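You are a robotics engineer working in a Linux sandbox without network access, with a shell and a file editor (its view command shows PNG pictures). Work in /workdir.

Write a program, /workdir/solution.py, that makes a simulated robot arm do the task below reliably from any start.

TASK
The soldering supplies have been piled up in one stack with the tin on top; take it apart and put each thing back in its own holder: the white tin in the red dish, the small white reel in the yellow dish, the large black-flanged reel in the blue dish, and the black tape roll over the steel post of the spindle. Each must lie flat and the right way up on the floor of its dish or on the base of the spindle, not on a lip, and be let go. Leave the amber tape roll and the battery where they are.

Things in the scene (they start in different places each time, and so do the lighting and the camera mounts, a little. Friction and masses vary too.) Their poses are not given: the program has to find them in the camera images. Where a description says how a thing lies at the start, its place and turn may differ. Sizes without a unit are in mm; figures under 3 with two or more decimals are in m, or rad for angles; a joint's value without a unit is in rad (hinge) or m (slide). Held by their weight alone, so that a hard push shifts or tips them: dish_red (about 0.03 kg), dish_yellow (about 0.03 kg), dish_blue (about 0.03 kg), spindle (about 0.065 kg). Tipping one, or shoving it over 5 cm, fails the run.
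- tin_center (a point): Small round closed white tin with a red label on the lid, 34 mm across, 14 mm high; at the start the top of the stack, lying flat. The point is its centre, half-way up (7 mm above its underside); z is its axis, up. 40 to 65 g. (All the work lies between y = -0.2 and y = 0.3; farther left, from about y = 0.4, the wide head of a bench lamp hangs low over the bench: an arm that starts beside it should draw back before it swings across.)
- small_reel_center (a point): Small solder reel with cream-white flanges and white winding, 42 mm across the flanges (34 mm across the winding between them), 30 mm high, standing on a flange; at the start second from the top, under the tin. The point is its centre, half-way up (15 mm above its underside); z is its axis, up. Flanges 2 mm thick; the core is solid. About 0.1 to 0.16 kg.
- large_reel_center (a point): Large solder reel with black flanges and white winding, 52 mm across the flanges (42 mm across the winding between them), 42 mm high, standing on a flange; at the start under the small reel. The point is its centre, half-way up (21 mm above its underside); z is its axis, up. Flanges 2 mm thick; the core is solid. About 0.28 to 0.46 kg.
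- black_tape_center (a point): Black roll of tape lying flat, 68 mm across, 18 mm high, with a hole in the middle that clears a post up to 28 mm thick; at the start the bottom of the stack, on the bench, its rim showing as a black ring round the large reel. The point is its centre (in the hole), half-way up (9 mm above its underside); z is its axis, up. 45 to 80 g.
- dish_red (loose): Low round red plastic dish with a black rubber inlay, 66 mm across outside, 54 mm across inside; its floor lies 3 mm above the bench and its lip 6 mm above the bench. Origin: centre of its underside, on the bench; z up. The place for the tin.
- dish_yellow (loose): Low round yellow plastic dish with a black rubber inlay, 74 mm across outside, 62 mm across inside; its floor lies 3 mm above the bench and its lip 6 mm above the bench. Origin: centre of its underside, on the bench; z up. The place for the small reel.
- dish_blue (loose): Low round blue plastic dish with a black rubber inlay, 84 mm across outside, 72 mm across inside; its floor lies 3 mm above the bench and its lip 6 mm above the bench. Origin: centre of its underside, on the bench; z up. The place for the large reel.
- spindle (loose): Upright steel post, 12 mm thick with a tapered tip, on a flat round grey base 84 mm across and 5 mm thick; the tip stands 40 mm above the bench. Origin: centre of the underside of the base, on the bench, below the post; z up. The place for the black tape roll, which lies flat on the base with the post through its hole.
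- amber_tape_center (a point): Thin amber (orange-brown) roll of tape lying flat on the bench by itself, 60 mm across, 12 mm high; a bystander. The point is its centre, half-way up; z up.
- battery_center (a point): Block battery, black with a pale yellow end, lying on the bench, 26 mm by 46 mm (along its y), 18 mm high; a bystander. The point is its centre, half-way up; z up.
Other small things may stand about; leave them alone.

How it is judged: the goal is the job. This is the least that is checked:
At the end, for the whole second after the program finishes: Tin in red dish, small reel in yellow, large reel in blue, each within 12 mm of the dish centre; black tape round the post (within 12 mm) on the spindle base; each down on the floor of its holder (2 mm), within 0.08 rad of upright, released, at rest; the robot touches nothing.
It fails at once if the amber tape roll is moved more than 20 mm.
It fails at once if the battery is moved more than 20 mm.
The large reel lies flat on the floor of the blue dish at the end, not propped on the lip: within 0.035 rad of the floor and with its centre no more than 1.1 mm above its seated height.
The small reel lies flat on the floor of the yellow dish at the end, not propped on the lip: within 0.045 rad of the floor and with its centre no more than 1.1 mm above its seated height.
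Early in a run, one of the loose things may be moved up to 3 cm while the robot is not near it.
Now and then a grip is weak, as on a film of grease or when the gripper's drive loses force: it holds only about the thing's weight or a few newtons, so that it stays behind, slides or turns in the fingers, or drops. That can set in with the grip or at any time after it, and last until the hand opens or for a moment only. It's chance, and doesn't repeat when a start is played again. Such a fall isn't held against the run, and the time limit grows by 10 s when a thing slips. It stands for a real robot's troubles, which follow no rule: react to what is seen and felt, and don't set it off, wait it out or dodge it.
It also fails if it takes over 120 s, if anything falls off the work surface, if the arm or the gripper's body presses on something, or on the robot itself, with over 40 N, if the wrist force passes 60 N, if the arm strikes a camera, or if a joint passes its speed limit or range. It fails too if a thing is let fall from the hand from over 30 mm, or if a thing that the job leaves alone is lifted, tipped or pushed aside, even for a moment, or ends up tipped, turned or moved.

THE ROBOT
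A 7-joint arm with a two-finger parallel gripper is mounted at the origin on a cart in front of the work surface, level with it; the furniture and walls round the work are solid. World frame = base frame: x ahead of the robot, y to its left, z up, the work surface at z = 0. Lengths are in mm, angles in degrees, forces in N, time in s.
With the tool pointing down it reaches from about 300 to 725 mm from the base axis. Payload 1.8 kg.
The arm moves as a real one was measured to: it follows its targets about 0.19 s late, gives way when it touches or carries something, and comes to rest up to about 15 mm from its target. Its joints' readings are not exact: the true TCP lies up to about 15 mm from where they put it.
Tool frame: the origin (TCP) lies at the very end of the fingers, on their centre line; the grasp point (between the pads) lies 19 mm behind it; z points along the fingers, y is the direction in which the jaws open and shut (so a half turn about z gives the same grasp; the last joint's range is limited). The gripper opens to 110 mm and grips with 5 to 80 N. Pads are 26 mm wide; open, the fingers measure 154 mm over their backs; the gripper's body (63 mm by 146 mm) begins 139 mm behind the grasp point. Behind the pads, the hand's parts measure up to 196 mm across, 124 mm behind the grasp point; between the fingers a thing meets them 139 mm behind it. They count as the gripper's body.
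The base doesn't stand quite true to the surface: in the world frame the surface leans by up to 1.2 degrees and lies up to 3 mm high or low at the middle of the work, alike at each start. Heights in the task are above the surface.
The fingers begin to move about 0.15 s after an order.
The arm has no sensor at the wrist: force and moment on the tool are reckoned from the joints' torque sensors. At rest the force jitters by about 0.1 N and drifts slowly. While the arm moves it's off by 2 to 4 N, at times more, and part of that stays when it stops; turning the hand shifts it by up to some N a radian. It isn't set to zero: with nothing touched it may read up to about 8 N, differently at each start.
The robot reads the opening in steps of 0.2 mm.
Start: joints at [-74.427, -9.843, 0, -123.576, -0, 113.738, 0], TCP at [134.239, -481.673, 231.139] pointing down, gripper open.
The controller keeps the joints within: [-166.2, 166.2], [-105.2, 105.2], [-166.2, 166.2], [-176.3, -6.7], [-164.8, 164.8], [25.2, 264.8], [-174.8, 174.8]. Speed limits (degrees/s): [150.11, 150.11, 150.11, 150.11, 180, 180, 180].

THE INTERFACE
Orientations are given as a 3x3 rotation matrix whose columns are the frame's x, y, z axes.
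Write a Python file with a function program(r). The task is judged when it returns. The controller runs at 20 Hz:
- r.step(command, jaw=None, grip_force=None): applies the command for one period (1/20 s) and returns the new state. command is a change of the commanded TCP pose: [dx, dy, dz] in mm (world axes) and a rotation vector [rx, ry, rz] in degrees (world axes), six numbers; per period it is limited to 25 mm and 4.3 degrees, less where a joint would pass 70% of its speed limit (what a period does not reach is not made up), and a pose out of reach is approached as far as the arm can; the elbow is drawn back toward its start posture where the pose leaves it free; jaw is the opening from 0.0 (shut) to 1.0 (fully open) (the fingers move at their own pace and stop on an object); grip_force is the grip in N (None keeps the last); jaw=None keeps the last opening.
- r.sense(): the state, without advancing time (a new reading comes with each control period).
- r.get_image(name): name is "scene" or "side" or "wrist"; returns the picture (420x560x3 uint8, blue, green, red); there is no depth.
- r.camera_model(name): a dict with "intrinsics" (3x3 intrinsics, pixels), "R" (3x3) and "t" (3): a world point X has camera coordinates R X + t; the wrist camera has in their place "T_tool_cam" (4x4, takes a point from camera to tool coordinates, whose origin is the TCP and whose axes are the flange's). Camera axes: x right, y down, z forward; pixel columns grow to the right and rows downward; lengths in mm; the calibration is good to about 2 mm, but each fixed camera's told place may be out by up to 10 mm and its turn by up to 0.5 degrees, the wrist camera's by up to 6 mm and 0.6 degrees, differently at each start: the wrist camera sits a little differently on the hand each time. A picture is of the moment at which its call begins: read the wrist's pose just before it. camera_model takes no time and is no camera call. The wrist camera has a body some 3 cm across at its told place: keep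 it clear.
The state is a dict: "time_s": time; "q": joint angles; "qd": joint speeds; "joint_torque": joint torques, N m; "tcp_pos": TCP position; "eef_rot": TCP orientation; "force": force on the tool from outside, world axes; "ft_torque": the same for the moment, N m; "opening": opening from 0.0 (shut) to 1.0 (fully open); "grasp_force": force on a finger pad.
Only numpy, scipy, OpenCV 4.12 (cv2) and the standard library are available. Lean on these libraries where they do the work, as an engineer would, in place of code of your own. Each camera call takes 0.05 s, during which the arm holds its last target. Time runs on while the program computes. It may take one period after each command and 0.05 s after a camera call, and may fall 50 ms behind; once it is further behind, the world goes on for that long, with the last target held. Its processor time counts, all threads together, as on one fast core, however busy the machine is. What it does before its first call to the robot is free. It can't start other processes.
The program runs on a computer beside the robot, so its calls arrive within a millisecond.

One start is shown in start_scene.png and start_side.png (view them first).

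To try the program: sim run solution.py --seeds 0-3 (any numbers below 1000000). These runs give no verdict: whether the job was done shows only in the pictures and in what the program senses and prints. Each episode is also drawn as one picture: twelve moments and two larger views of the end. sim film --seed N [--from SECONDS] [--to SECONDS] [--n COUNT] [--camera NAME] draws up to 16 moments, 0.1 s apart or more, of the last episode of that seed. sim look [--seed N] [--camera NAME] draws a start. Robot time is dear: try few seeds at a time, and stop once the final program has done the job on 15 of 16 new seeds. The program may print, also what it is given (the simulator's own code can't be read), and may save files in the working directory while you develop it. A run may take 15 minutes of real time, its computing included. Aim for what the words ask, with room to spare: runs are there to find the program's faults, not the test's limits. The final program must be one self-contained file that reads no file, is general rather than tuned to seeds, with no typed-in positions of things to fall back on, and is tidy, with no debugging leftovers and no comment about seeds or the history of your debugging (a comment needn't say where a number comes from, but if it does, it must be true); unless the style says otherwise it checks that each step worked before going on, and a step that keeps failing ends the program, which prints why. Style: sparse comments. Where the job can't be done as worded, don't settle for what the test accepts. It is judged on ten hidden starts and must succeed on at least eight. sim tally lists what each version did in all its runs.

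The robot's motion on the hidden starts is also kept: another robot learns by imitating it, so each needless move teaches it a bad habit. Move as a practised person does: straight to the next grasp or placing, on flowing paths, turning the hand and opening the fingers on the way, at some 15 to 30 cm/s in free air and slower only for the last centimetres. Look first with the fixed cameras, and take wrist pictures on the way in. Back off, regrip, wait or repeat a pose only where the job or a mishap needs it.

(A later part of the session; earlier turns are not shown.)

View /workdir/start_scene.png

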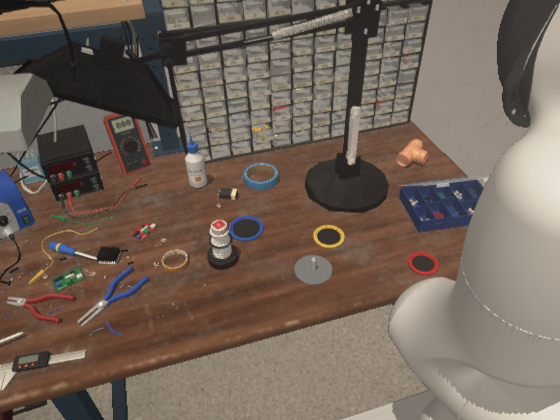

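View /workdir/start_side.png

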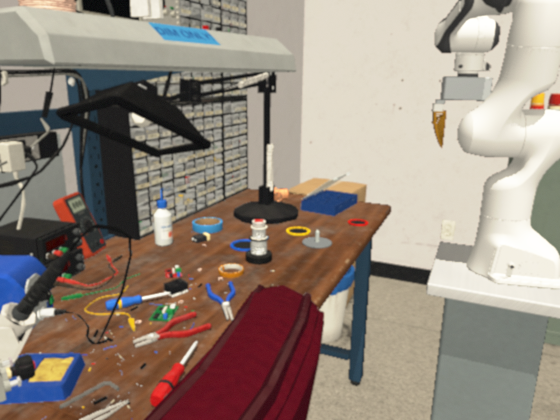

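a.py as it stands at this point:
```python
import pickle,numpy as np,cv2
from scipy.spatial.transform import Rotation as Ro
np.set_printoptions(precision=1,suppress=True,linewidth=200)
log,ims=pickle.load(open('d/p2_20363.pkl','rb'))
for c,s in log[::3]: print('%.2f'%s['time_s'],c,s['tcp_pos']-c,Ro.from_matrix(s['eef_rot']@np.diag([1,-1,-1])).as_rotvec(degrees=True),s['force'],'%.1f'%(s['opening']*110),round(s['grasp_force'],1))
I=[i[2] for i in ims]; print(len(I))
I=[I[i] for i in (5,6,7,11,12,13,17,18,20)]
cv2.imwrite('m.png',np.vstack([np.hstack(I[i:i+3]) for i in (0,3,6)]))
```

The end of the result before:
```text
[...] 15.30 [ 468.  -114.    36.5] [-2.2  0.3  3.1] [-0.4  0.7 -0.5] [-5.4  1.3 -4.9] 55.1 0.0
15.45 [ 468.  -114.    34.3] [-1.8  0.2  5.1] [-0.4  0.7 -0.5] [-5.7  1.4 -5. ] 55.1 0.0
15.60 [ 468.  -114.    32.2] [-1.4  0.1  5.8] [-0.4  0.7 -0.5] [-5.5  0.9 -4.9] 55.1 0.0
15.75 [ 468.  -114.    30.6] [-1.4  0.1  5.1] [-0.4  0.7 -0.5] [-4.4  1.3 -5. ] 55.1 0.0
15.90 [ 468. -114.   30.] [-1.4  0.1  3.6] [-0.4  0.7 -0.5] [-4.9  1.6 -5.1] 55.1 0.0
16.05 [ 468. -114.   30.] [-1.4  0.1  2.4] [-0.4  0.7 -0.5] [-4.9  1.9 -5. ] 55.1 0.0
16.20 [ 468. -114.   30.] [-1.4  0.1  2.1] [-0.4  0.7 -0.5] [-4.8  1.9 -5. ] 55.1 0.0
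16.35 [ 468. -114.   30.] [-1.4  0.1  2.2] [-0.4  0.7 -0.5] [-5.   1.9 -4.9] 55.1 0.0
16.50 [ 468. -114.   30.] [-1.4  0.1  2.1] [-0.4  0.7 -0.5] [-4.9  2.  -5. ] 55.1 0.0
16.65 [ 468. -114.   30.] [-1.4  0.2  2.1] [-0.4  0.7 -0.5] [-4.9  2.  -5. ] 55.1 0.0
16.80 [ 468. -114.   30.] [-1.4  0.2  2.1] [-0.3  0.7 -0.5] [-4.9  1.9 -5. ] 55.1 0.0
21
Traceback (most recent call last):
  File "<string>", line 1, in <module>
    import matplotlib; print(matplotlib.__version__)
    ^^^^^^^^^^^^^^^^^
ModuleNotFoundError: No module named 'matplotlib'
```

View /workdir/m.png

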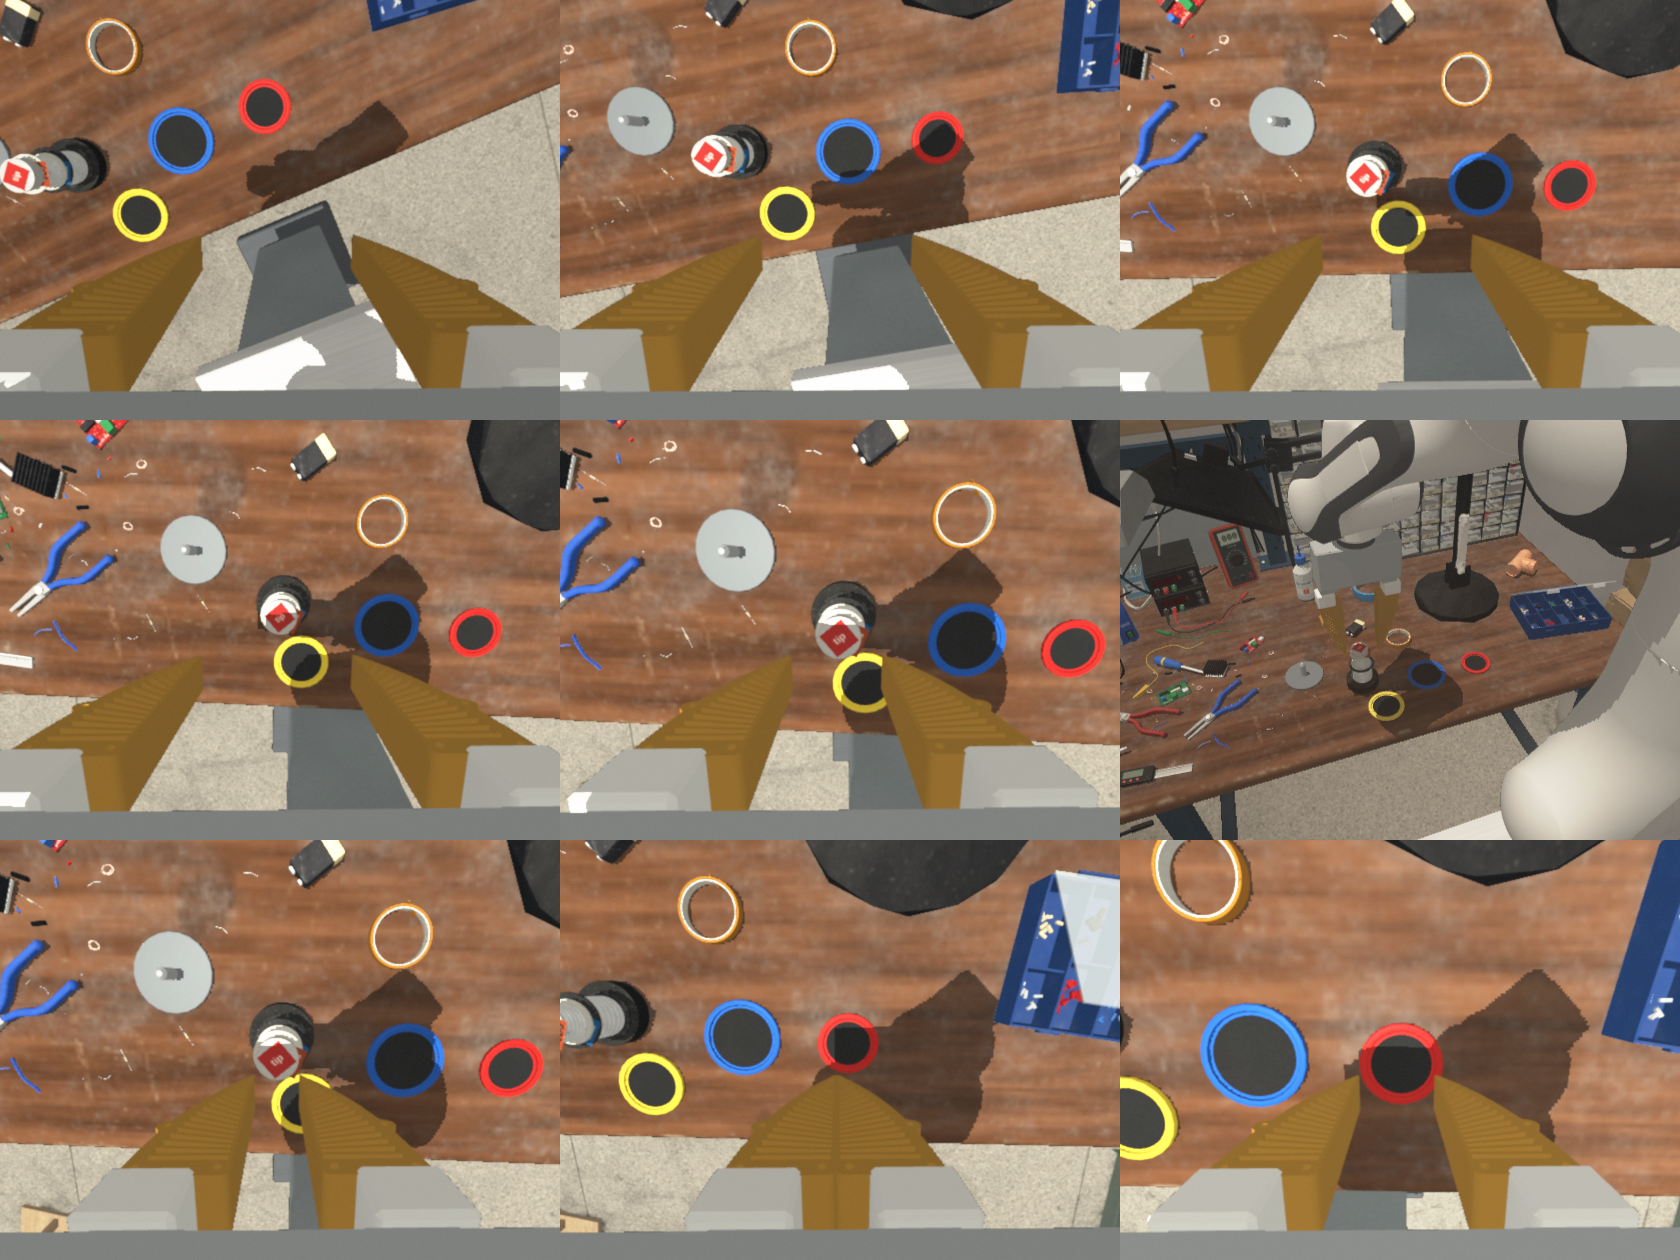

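```bash
cd /workdir; cat > a.py <<'E'
import pickle,numpy as np,cv2
np.set_printoptions(precision=1,suppress=True,linewidth=200)
o=[]
for k in (20363,41311):
    log,ims=pickle.load(open(f'd/p2_{k}.pkl','rb'))
    z=lambda im,x,y:cv2.resize(im[y-55:y+55,x-55:x+55],None,fx=5,fy=5,interpolation=cv2.INTER_NEAREST)
    n,s,im,m=ims[0]; im=im.copy(); T=np.linalg.inv(m['T_tool_cam'])
    for y in (-55,55):
        P=np.array([[13,y,-100],[13,y,0],[-13,y,0],[-13,y,-100]])@T[:3,:3].T+T[:3,3]; P=P@m['intrinsics'].T; P=P[:,:2]/P[:,2:]; print(P.ravel())
        cv2.polylines(im,[np.int32(P*16)],False,(0,255,0),1,cv2.LINE_AA,4)
    o.append(np.hstack([z(ims[12][2],280,210),z(ims[20][2],280,220),cv2.resize(im[145:420,135:410],(550,550))]))
cv2.imwrite('m.png',np.vstack(o))
cv2.imwrite('m2.png',cv2.resize(np.hstack([ims[13][2],ims[14][2]]),None,fx=1.7,fy=1.7))
E
python3 a.py
```

View /workdir/m.png

View /workdir/m2.png

```text
[141.2 292.8 200.5 229.8 202.4 263.2 147.1 347.3]
[402.6 292.9 350.5 229.8 348.8 263.2 397.5 347.3]
[141.2 292.8 200.5 229.8 202.4 263.2 147.1 347.3]
[402.6 292.8 350.5 229.8 348.8 263.2 397.5 347.3]
```

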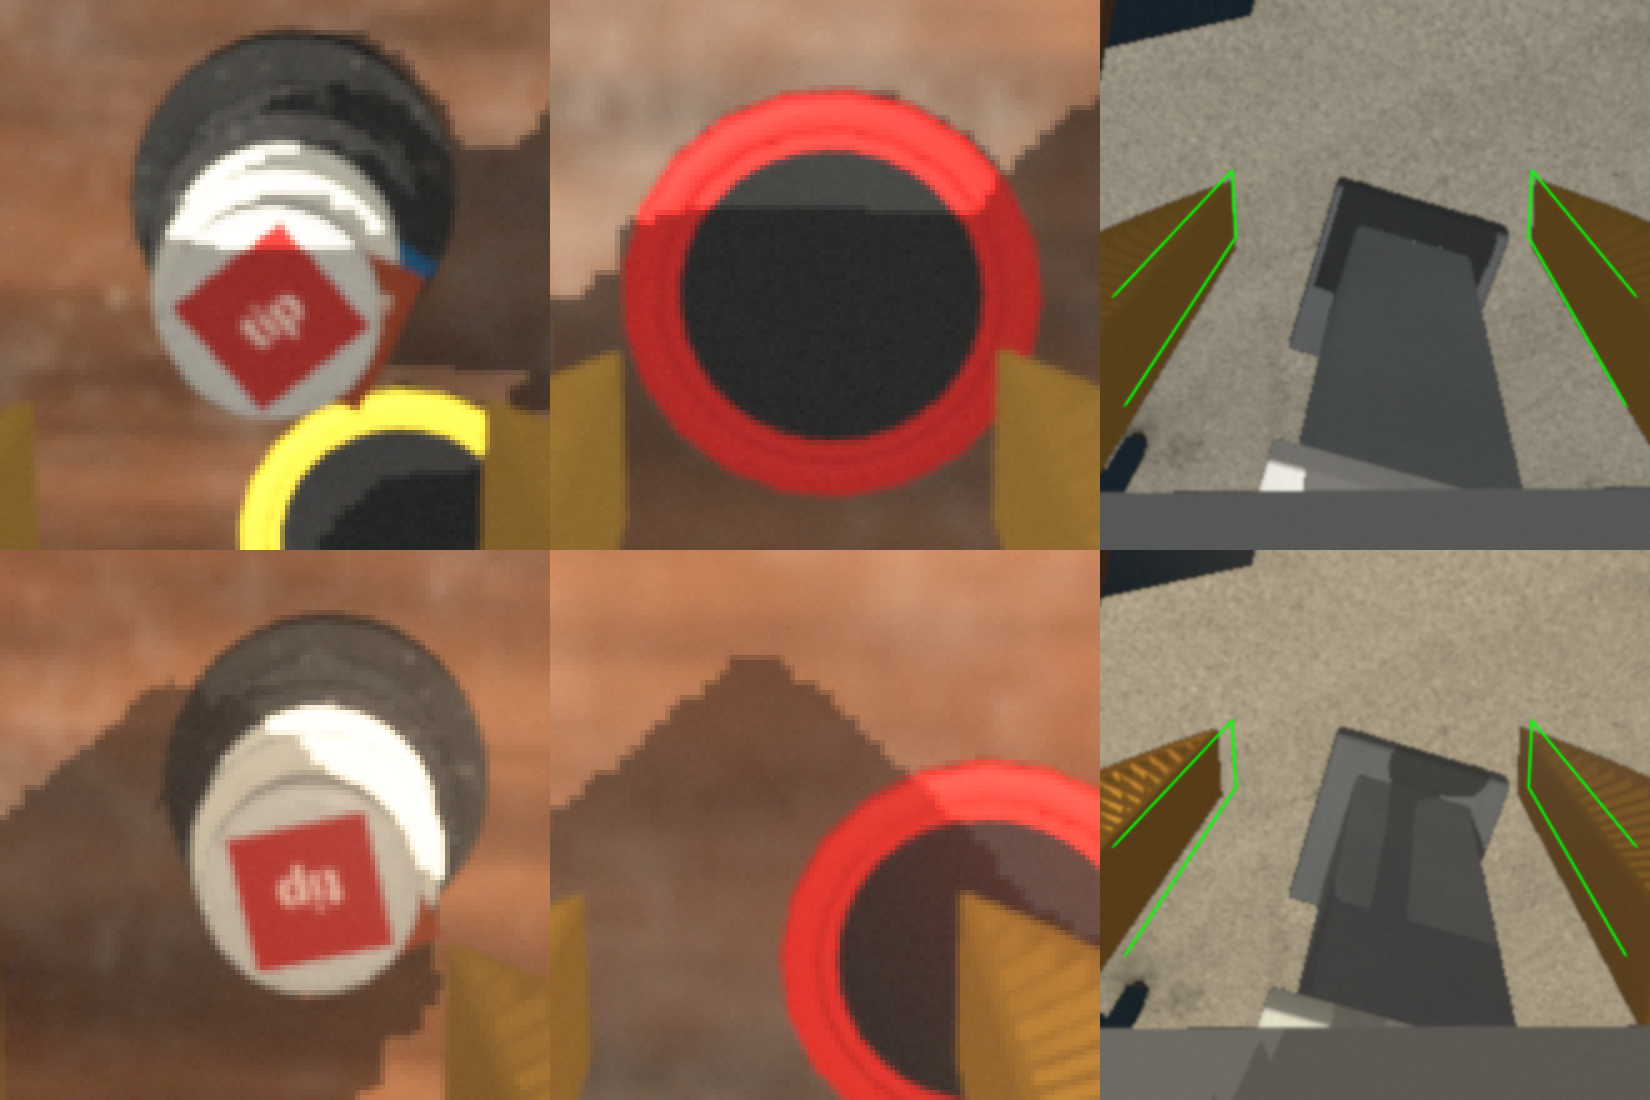

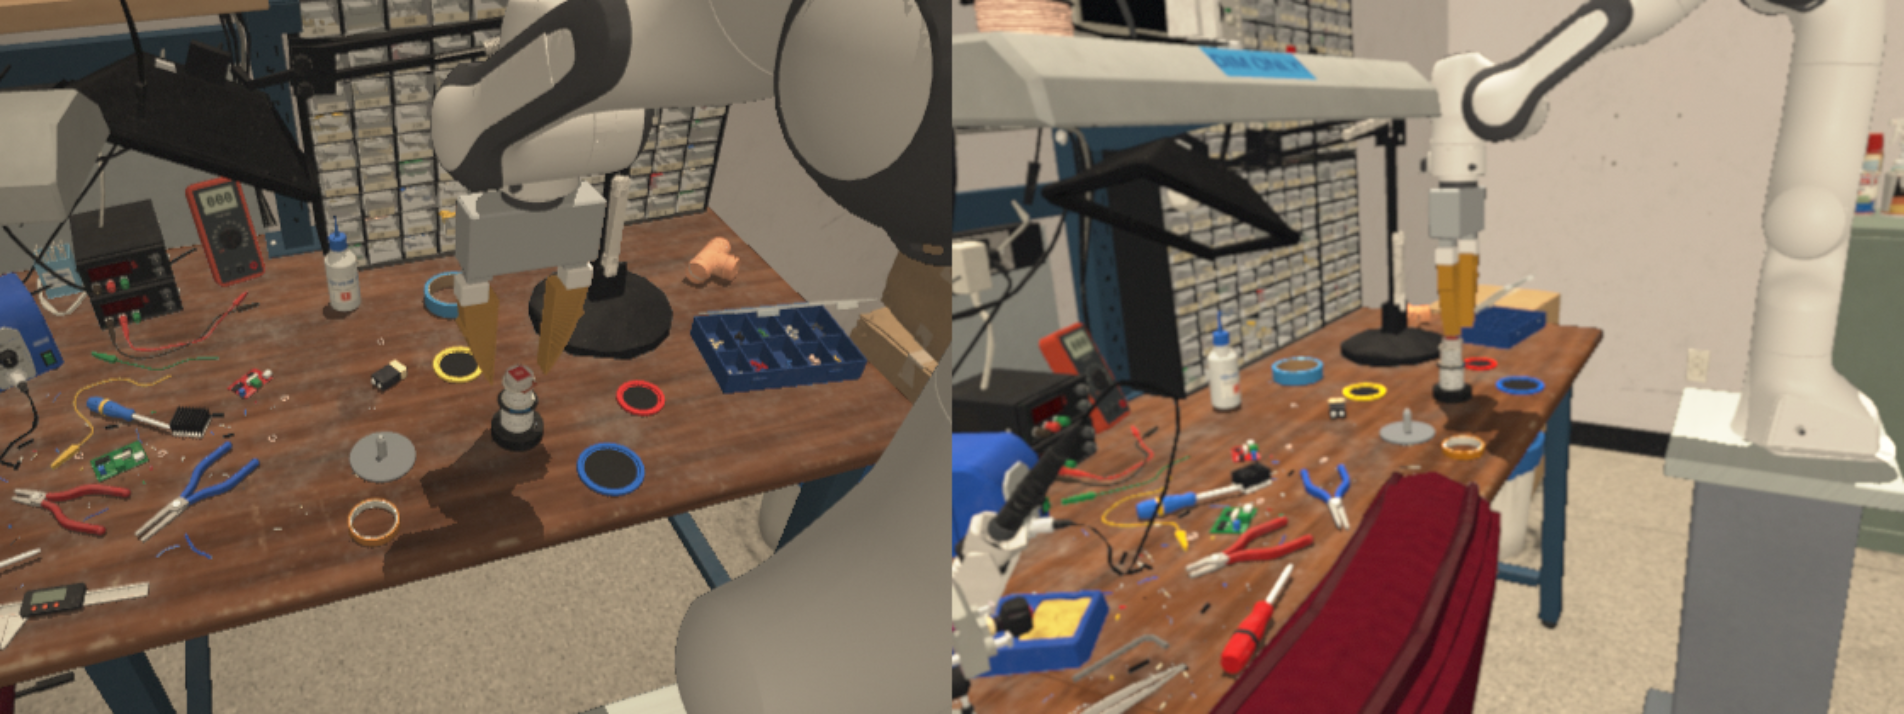

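```bash
cd /workdir; cat > vis.py <<'E'
import cv2
import numpy as np
from scipy.ndimage import gaussian_filter1d
from scipy.optimize import least_squares
from scipy.spatial.transform import Rotation

UP = np.array([0.0, 0.0, 1.0])
MAX_GAP = 110.0
PAD_HALF = 13.0

def ramp(x, low, high):
    return np.clip((x - low) / (high - low), 0, 1)

def ring(n):
    a = np.arange(n) * 2 * np.pi / n
    return np.c_[np.cos(a), np.sin(a), np.zeros(n)]

def colours(bgr):
    b, g, r = np.moveaxis(bgr.astype(np.float32) + 1, -1, 0)
    high = np.maximum(np.maximum(b, g), r)
    tint = 1 - np.minimum(np.minimum(b, g), r) / high
    return {
        "red": ramp(1 - g / r, 0.45, 0.58) * ramp((g - b) / r, 0.2, 0.12),
        "yellow": ramp(1 - b / g, 0.3, 0.45) * ramp(g / r, 0.76, 0.82),
        "blue": ramp(1 - r / b, 0.3, 0.5),
        "black": ramp(high, 115, 90) * ramp(tint, 0.42, 0.3),
        "pale": ramp(high, 70, 100) * ramp(tint, 0.36, 0.26),
    }

class View:
    def __init__(self, image, intrinsics, rot, eye):
        self.image, self.intrinsics, self.rot, self.eye = image.astype(np.float32), intrinsics, rot, eye
    def project(self, points):
        p = (points - self.eye) @ (self.rot @ self.intrinsics.T)
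        return p[..., :2] / p[..., 2:]
    def at_height(self, point, z):
        ray = point - self.eye
        return self.eye + ray * (z - self.eye[2]) / ray[2]
    def read(self, pixels):
        return cv2.remap(self.image, pixels.astype(np.float32), None, cv2.INTER_LINEAR)
    def inside(self, points):
        uv = self.project(points)
        return np.all((uv > 4) & (uv < np.array(self.image.shape[1::-1]) - 5), axis=-1)

def fit_edges(view, points, tangents, reach, feature=None):
    uv = view.project(points)
    normal = (view.project(points + tangents) - uv) @ [[0, 1], [-1, 0]]
    normal /= np.linalg.norm(normal, axis=1, keepdims=True)
    steps = np.arange(-reach - 2, reach + 2.01, 0.25)
    strip = view.read(uv[:, None] + steps[:, None] * normal[:, None])
    if feature: strip = feature(strip)[..., None]
    slope = np.linalg.norm(gaussian_filter1d(strip, 3, axis=1, order=1), axis=2)
    k = slope[:, 8:-8].argmax(1) + 8
    a, b, c = (slope[np.arange(len(k)), k + i] for i in (-1, 0, 1))
    offset = steps[k] + 0.125 * np.clip((c - a) / (2 * b - a - c + 1e-6), -1, 1)
    def misfit(shift):
        return ((view.project(points + shift) - uv) * normal).sum(1) - offset
    fit = least_squares(misfit, np.zeros(3), loss="cauchy", f_scale=0.4, max_nfev=20)
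    return fit.x, np.abs(fit.fun) < 0.6

def calibrate(image, model):
    mount = model["T_tool_cam"].copy()
    points, tangents = [], []
    for y in (-MAX_GAP / 2, MAX_GAP / 2):
        for k in np.linspace(-1, 1, 15):
            points += [(8 * k, y, 0), (-PAD_HALF, y, 15 * k - 25)]
            tangents += [(1, 0, 0), (0, 0, 1)]
    def amber(bgr): return ramp(bgr[..., 0] / (bgr[..., 2] + 1), 0.65, 0.4)
    for reach, feature in ((14, amber), (5, amber), (2, None)):
        view = View(image, model["intrinsics"], mount[:3, :3], mount[:3, 3])
        shift, good = fit_edges(view, np.array(points), np.array(tangents), reach, feature)
        mount[:3, 3] -= shift
    return mount, good.mean()
E
cat > a.py <<'E'
from vis import *
import pickle,glob
np.set_printoptions(precision=1,suppress=True,linewidth=200)
for f in glob.glob('d/start*'):
    im,m=pickle.load(open(f,'rb'))['wrist']; T,g=calibrate(im,m); print(f,T[:3,3]-m['T_tool_cam'][:3,3],g)
for k,D in ((20363,[(468,-114),(408,98),(472,0),(497,138)]),(41311,[(537,-127),(660,75),(422,-55),(510,38)])):
    log,ims=pickle.load(open(f'd/p2_{k}.pkl','rb'))
    T,_=calibrate(ims[0][2],ims[0][3]); rays=[]
    for n,s,im,m in ims[3:]:
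        if n!='wrist': continue
        v=View(im,m['intrinsics'],s['eef_rot']@T[:3,:3],s['tcp_pos']+s['eef_rot']@T[:3,3]); o=[]
        for xy,c,R in zip(D,('red','yellow','blue','tin'),(24,28,33,0)):
            g=np.arange(-70,71.); X,Y=np.meshgrid(g,g); P=np.stack([X+xy[0],Y+xy[1],0*X+(3 if R else 104)],-1)
            C=colours(v.read(v.project(P))); rr=np.hypot(X,Y)[25:-25,25:-25]
            if R: kk=((rr>R)&(rr<R+9)).astype('f4'); sc=cv2.filter2D(C[c],-1,kk/kk.sum(),borderType=0)
            else: 
                kk=(rr<13).astype('f4'); k2=((rr>13)&(rr<17)).astype('f4'); sc=cv2.filter2D(C['red'],-1,kk/kk.sum())*cv2.filter2D(C['pale'],-1,k2/k2.sum())*2
            p=P[np.unravel_index(sc.argmax(),sc.shape)].copy()
            if sc.max()<.6: o.append(' '*27); continue
            if R:
              for reach in (3,2):
                u=ring(72); sh,gd=fit_edges(v,p+R*u,np.cross(UP,u),reach); p+=sh
              o.append('%6.1f %6.1f %5.1f (%.2f) '%(*p,gd.mean()))
            else:
                w=(C['red']>.5)&(np.linalg.norm(P-p,axis=2)<16.5); rc=cv2.minAreaRect(P[w][:,:2].astype('f4')); p[:2]=rc[0]
                a=np.radians(rc[2])+np.arange(4)*np.pi/2; nn=np.repeat(np.c_[np.cos(a),np.sin(a),0*a],12,0); tt=np.cross(UP,nn); pts=nn*11+tt*np.tile(np.linspace(-8,8,12),4)[:,None]
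                for reach in (2,1.5): sh,gd=fit_edges(v,p+pts,tt,reach); p+=sh
                o.append('%6.1f %6.1f %5.1f (%.2f) '%(*p,gd.mean())); rays.append((v.eye,(p-v.eye)/np.linalg.norm(p-v.eye)))
        print('%4d %4d %4d'%tuple(s['tcp_pos']),'|',*o)
    A=[np.eye(3)-np.outer(d,d) for e,d in rays]; print('tri',np.linalg.solve(sum(A),sum(a@e for a,(e,d) in zip(A,rays))))
E
python3 a.py
```

```text
d/start_18604.pkl [-0.6  0.7  3.7] 0.95
d/start_12980.pkl [ 3.7 -0.5  0.4] 0.9166666666666666
d/start_20786.pkl [0.1 1.8 2.9] 0.95
d/start_30113.pkl [-1.8  0.4 -3. ] 0.9666666666666667
d/start_46659.pkl [-5.  -0.8 -0.8] 0.9833333333333333
d/start_54146.pkl [ 0.1 -1.1  5.9] 0.9333333333333333
d/start_41311.pkl [2.1 4.6 2.3] 0.9666666666666667
d/start_20363.pkl [ 2.9 -0.9  3.1] 0.8
 236 -329  220 |  485.5 -119.9  -6.3 (1.00)                               495.0    4.2 -15.8 (0.67)                             
 306 -207  215 |  483.3 -122.2  -0.6 (1.00)   427.6  100.7 -12.0 (1.00)   490.4   -4.5  -2.5 (1.00)                             
 364  -82  209 |  482.5 -122.6   1.9 (1.00)   425.8   98.3  -7.8 (1.00)   489.5   -4.7   2.0 (1.00)   518.9  143.1  95.2 (1.00) 
 423   26  206 |  481.0 -121.4   5.9 (1.00)   423.7   97.6  -7.4 (1.00)   488.5   -3.6   3.8 (1.00)   516.4  142.1  94.4 (1.00) 
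 468  106  202 |  479.6 -121.8   3.0 (1.00)   433.1  109.7  -3.9 (1.00)   488.0   -1.9   7.1 (0.96)   513.6  139.9  93.0 (1.00) 
 488  138  197 |  478.7 -121.8   2.5 (1.00)   432.1  109.6  -3.3 (1.00)   487.6   -1.3   7.0 (1.00)   512.9  138.7  98.8 (0.96) 
 489  138  198 |  478.8 -121.5   2.7 (1.00)   432.0  109.6  -3.7 (1.00)   487.6   -1.2   6.8 (1.00)   513.1  138.7 100.3 (0.96) 
 489  138  198 |  478.8 -121.6   2.5 (1.00)   432.1  109.7  -3.6 (1.00)   487.6   -1.3   6.7 (1.00)   512.9  138.7  99.0 (0.96) 
 489  138  198 |  478.8 -121.6   2.5 (1.00)   432.1  109.7  -3.7 (1.00)   487.6   -1.3   6.6 (1.00)   512.9  138.7  98.7 (0.94) 
 493  140  129 |  478.8 -119.1   5.0 (1.00)   431.2  111.4  -1.9 (0.82)   487.2    0.5   7.4 (0.99)   513.1  140.0 105.3 (0.94) 
 494  140  129 |  478.8 -119.0   4.9 (1.00)   431.5  111.4  -0.9 (0.85)   487.2    0.5   7.4 (1.00)   513.1  140.1 105.2 (0.96) 
 493  142  129 |  478.8 -119.1   4.7 (1.00)   431.7  111.4  -0.7 (0.81)   487.2    0.5   7.2 (1.00)   513.1  140.1 105.4 (0.96) 
 494  139  129 |  478.9 -118.8   5.1 (1.00)                               487.3    0.5   7.3 (1.00)   513.3  140.1 105.7 (0.96) 
 469 -109  127 |  480.5 -119.4   4.6 (1.00)   432.4  114.9  -6.7 (1.00)   488.0   -1.5   2.0 (1.00)                             
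 465 -113   39 |  481.0 -117.3   7.7 (1.00)   428.4  121.7  -9.7 (0.76)   487.9    0.3   4.5 (1.00)                             
 466 -113   32 |  481.0 -117.1   7.9 (1.00)   422.8  131.4 -21.1 (0.60)   487.8    0.4   4.6 (1.00)                             
tri [514.1 138.9 104.5]
 236 -352  221 |  549.2 -137.4 -15.8 (0.75)                                                                                     
 308 -250  215 |  544.0 -143.5  -4.7 (1.00)                               427.2  -67.0  -3.5 (1.00)                             
 373 -145  210 |  542.3 -144.8   0.7 (1.00)   680.1   58.7  -6.8 (0.76)   426.7  -67.7   1.0 (1.00)   527.3   31.5  94.4 (1.00) 
 433  -54  205 |  541.4 -145.2   1.1 (1.00)   678.7   58.2  -3.6 (1.00)   426.4  -67.0   4.4 (1.00)   524.8   29.6  96.4 (1.00) 
 481   15  201 |  539.7 -145.1   2.9 (1.00)   677.1   57.8  -2.1 (1.00)   425.5  -66.3   4.1 (0.85)   522.3   27.9  97.6 (1.00) 
 501   41  197 |  529.4 -164.2   3.4 (1.00)   676.6   57.6  -2.0 (1.00)   424.8  -66.2   2.8 (0.68)   521.7   27.5 100.7 (1.00) 
 502   40  198 |  529.3 -164.2   2.8 (1.00)   676.6   57.7  -2.0 (1.00)   425.0  -66.0   3.6 (0.65)   521.7   27.6 101.0 (1.00) 
 502   40  198 |  529.5 -164.0   3.3 (1.00)   676.6   57.8  -2.0 (1.00)   424.3  -66.3   0.9 (0.64)   521.7   27.5 100.8 (1.00) 
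 502   40  198 |  529.4 -164.1   2.9 (1.00)   676.6   57.8  -2.0 (1.00)   424.9  -66.0   3.1 (0.68)   521.7   27.6 100.7 (1.00) 
 507   41  129 |  529.9 -160.3   7.7 (1.00)   675.5   60.1   2.0 (1.00)                               522.6   29.3 107.9 (1.00) 
 507   41  129 |  529.9 -160.2   7.6 (1.00)   675.5   60.1   2.0 (1.00)                               522.6   29.4 107.8 (1.00) 
 507   44  129 |  529.9 -160.2   7.5 (1.00)   675.5   60.1   2.3 (1.00)                               522.8   29.4 108.4 (0.98) 
 508   39  129 |  529.9 -160.2   7.5 (1.00)   675.5   60.2   2.3 (1.00)                               522.6   29.5 107.4 (0.96) 
 534 -121  128 |  529.4 -159.3   3.4 (1.00)   676.4   63.6  -5.4 (1.00)                               520.5   35.2  96.8 (1.00) 
 535 -123   39 |  530.0 -156.7   7.4 (0.79)   675.7   68.2  -5.3 (0.72)                                                         
 536 -123   31 |  530.0 -156.6   7.7 (0.78)   676.5   69.8  -7.0 (0.68)                                                         
tri [522.8  28.  105.3]
```

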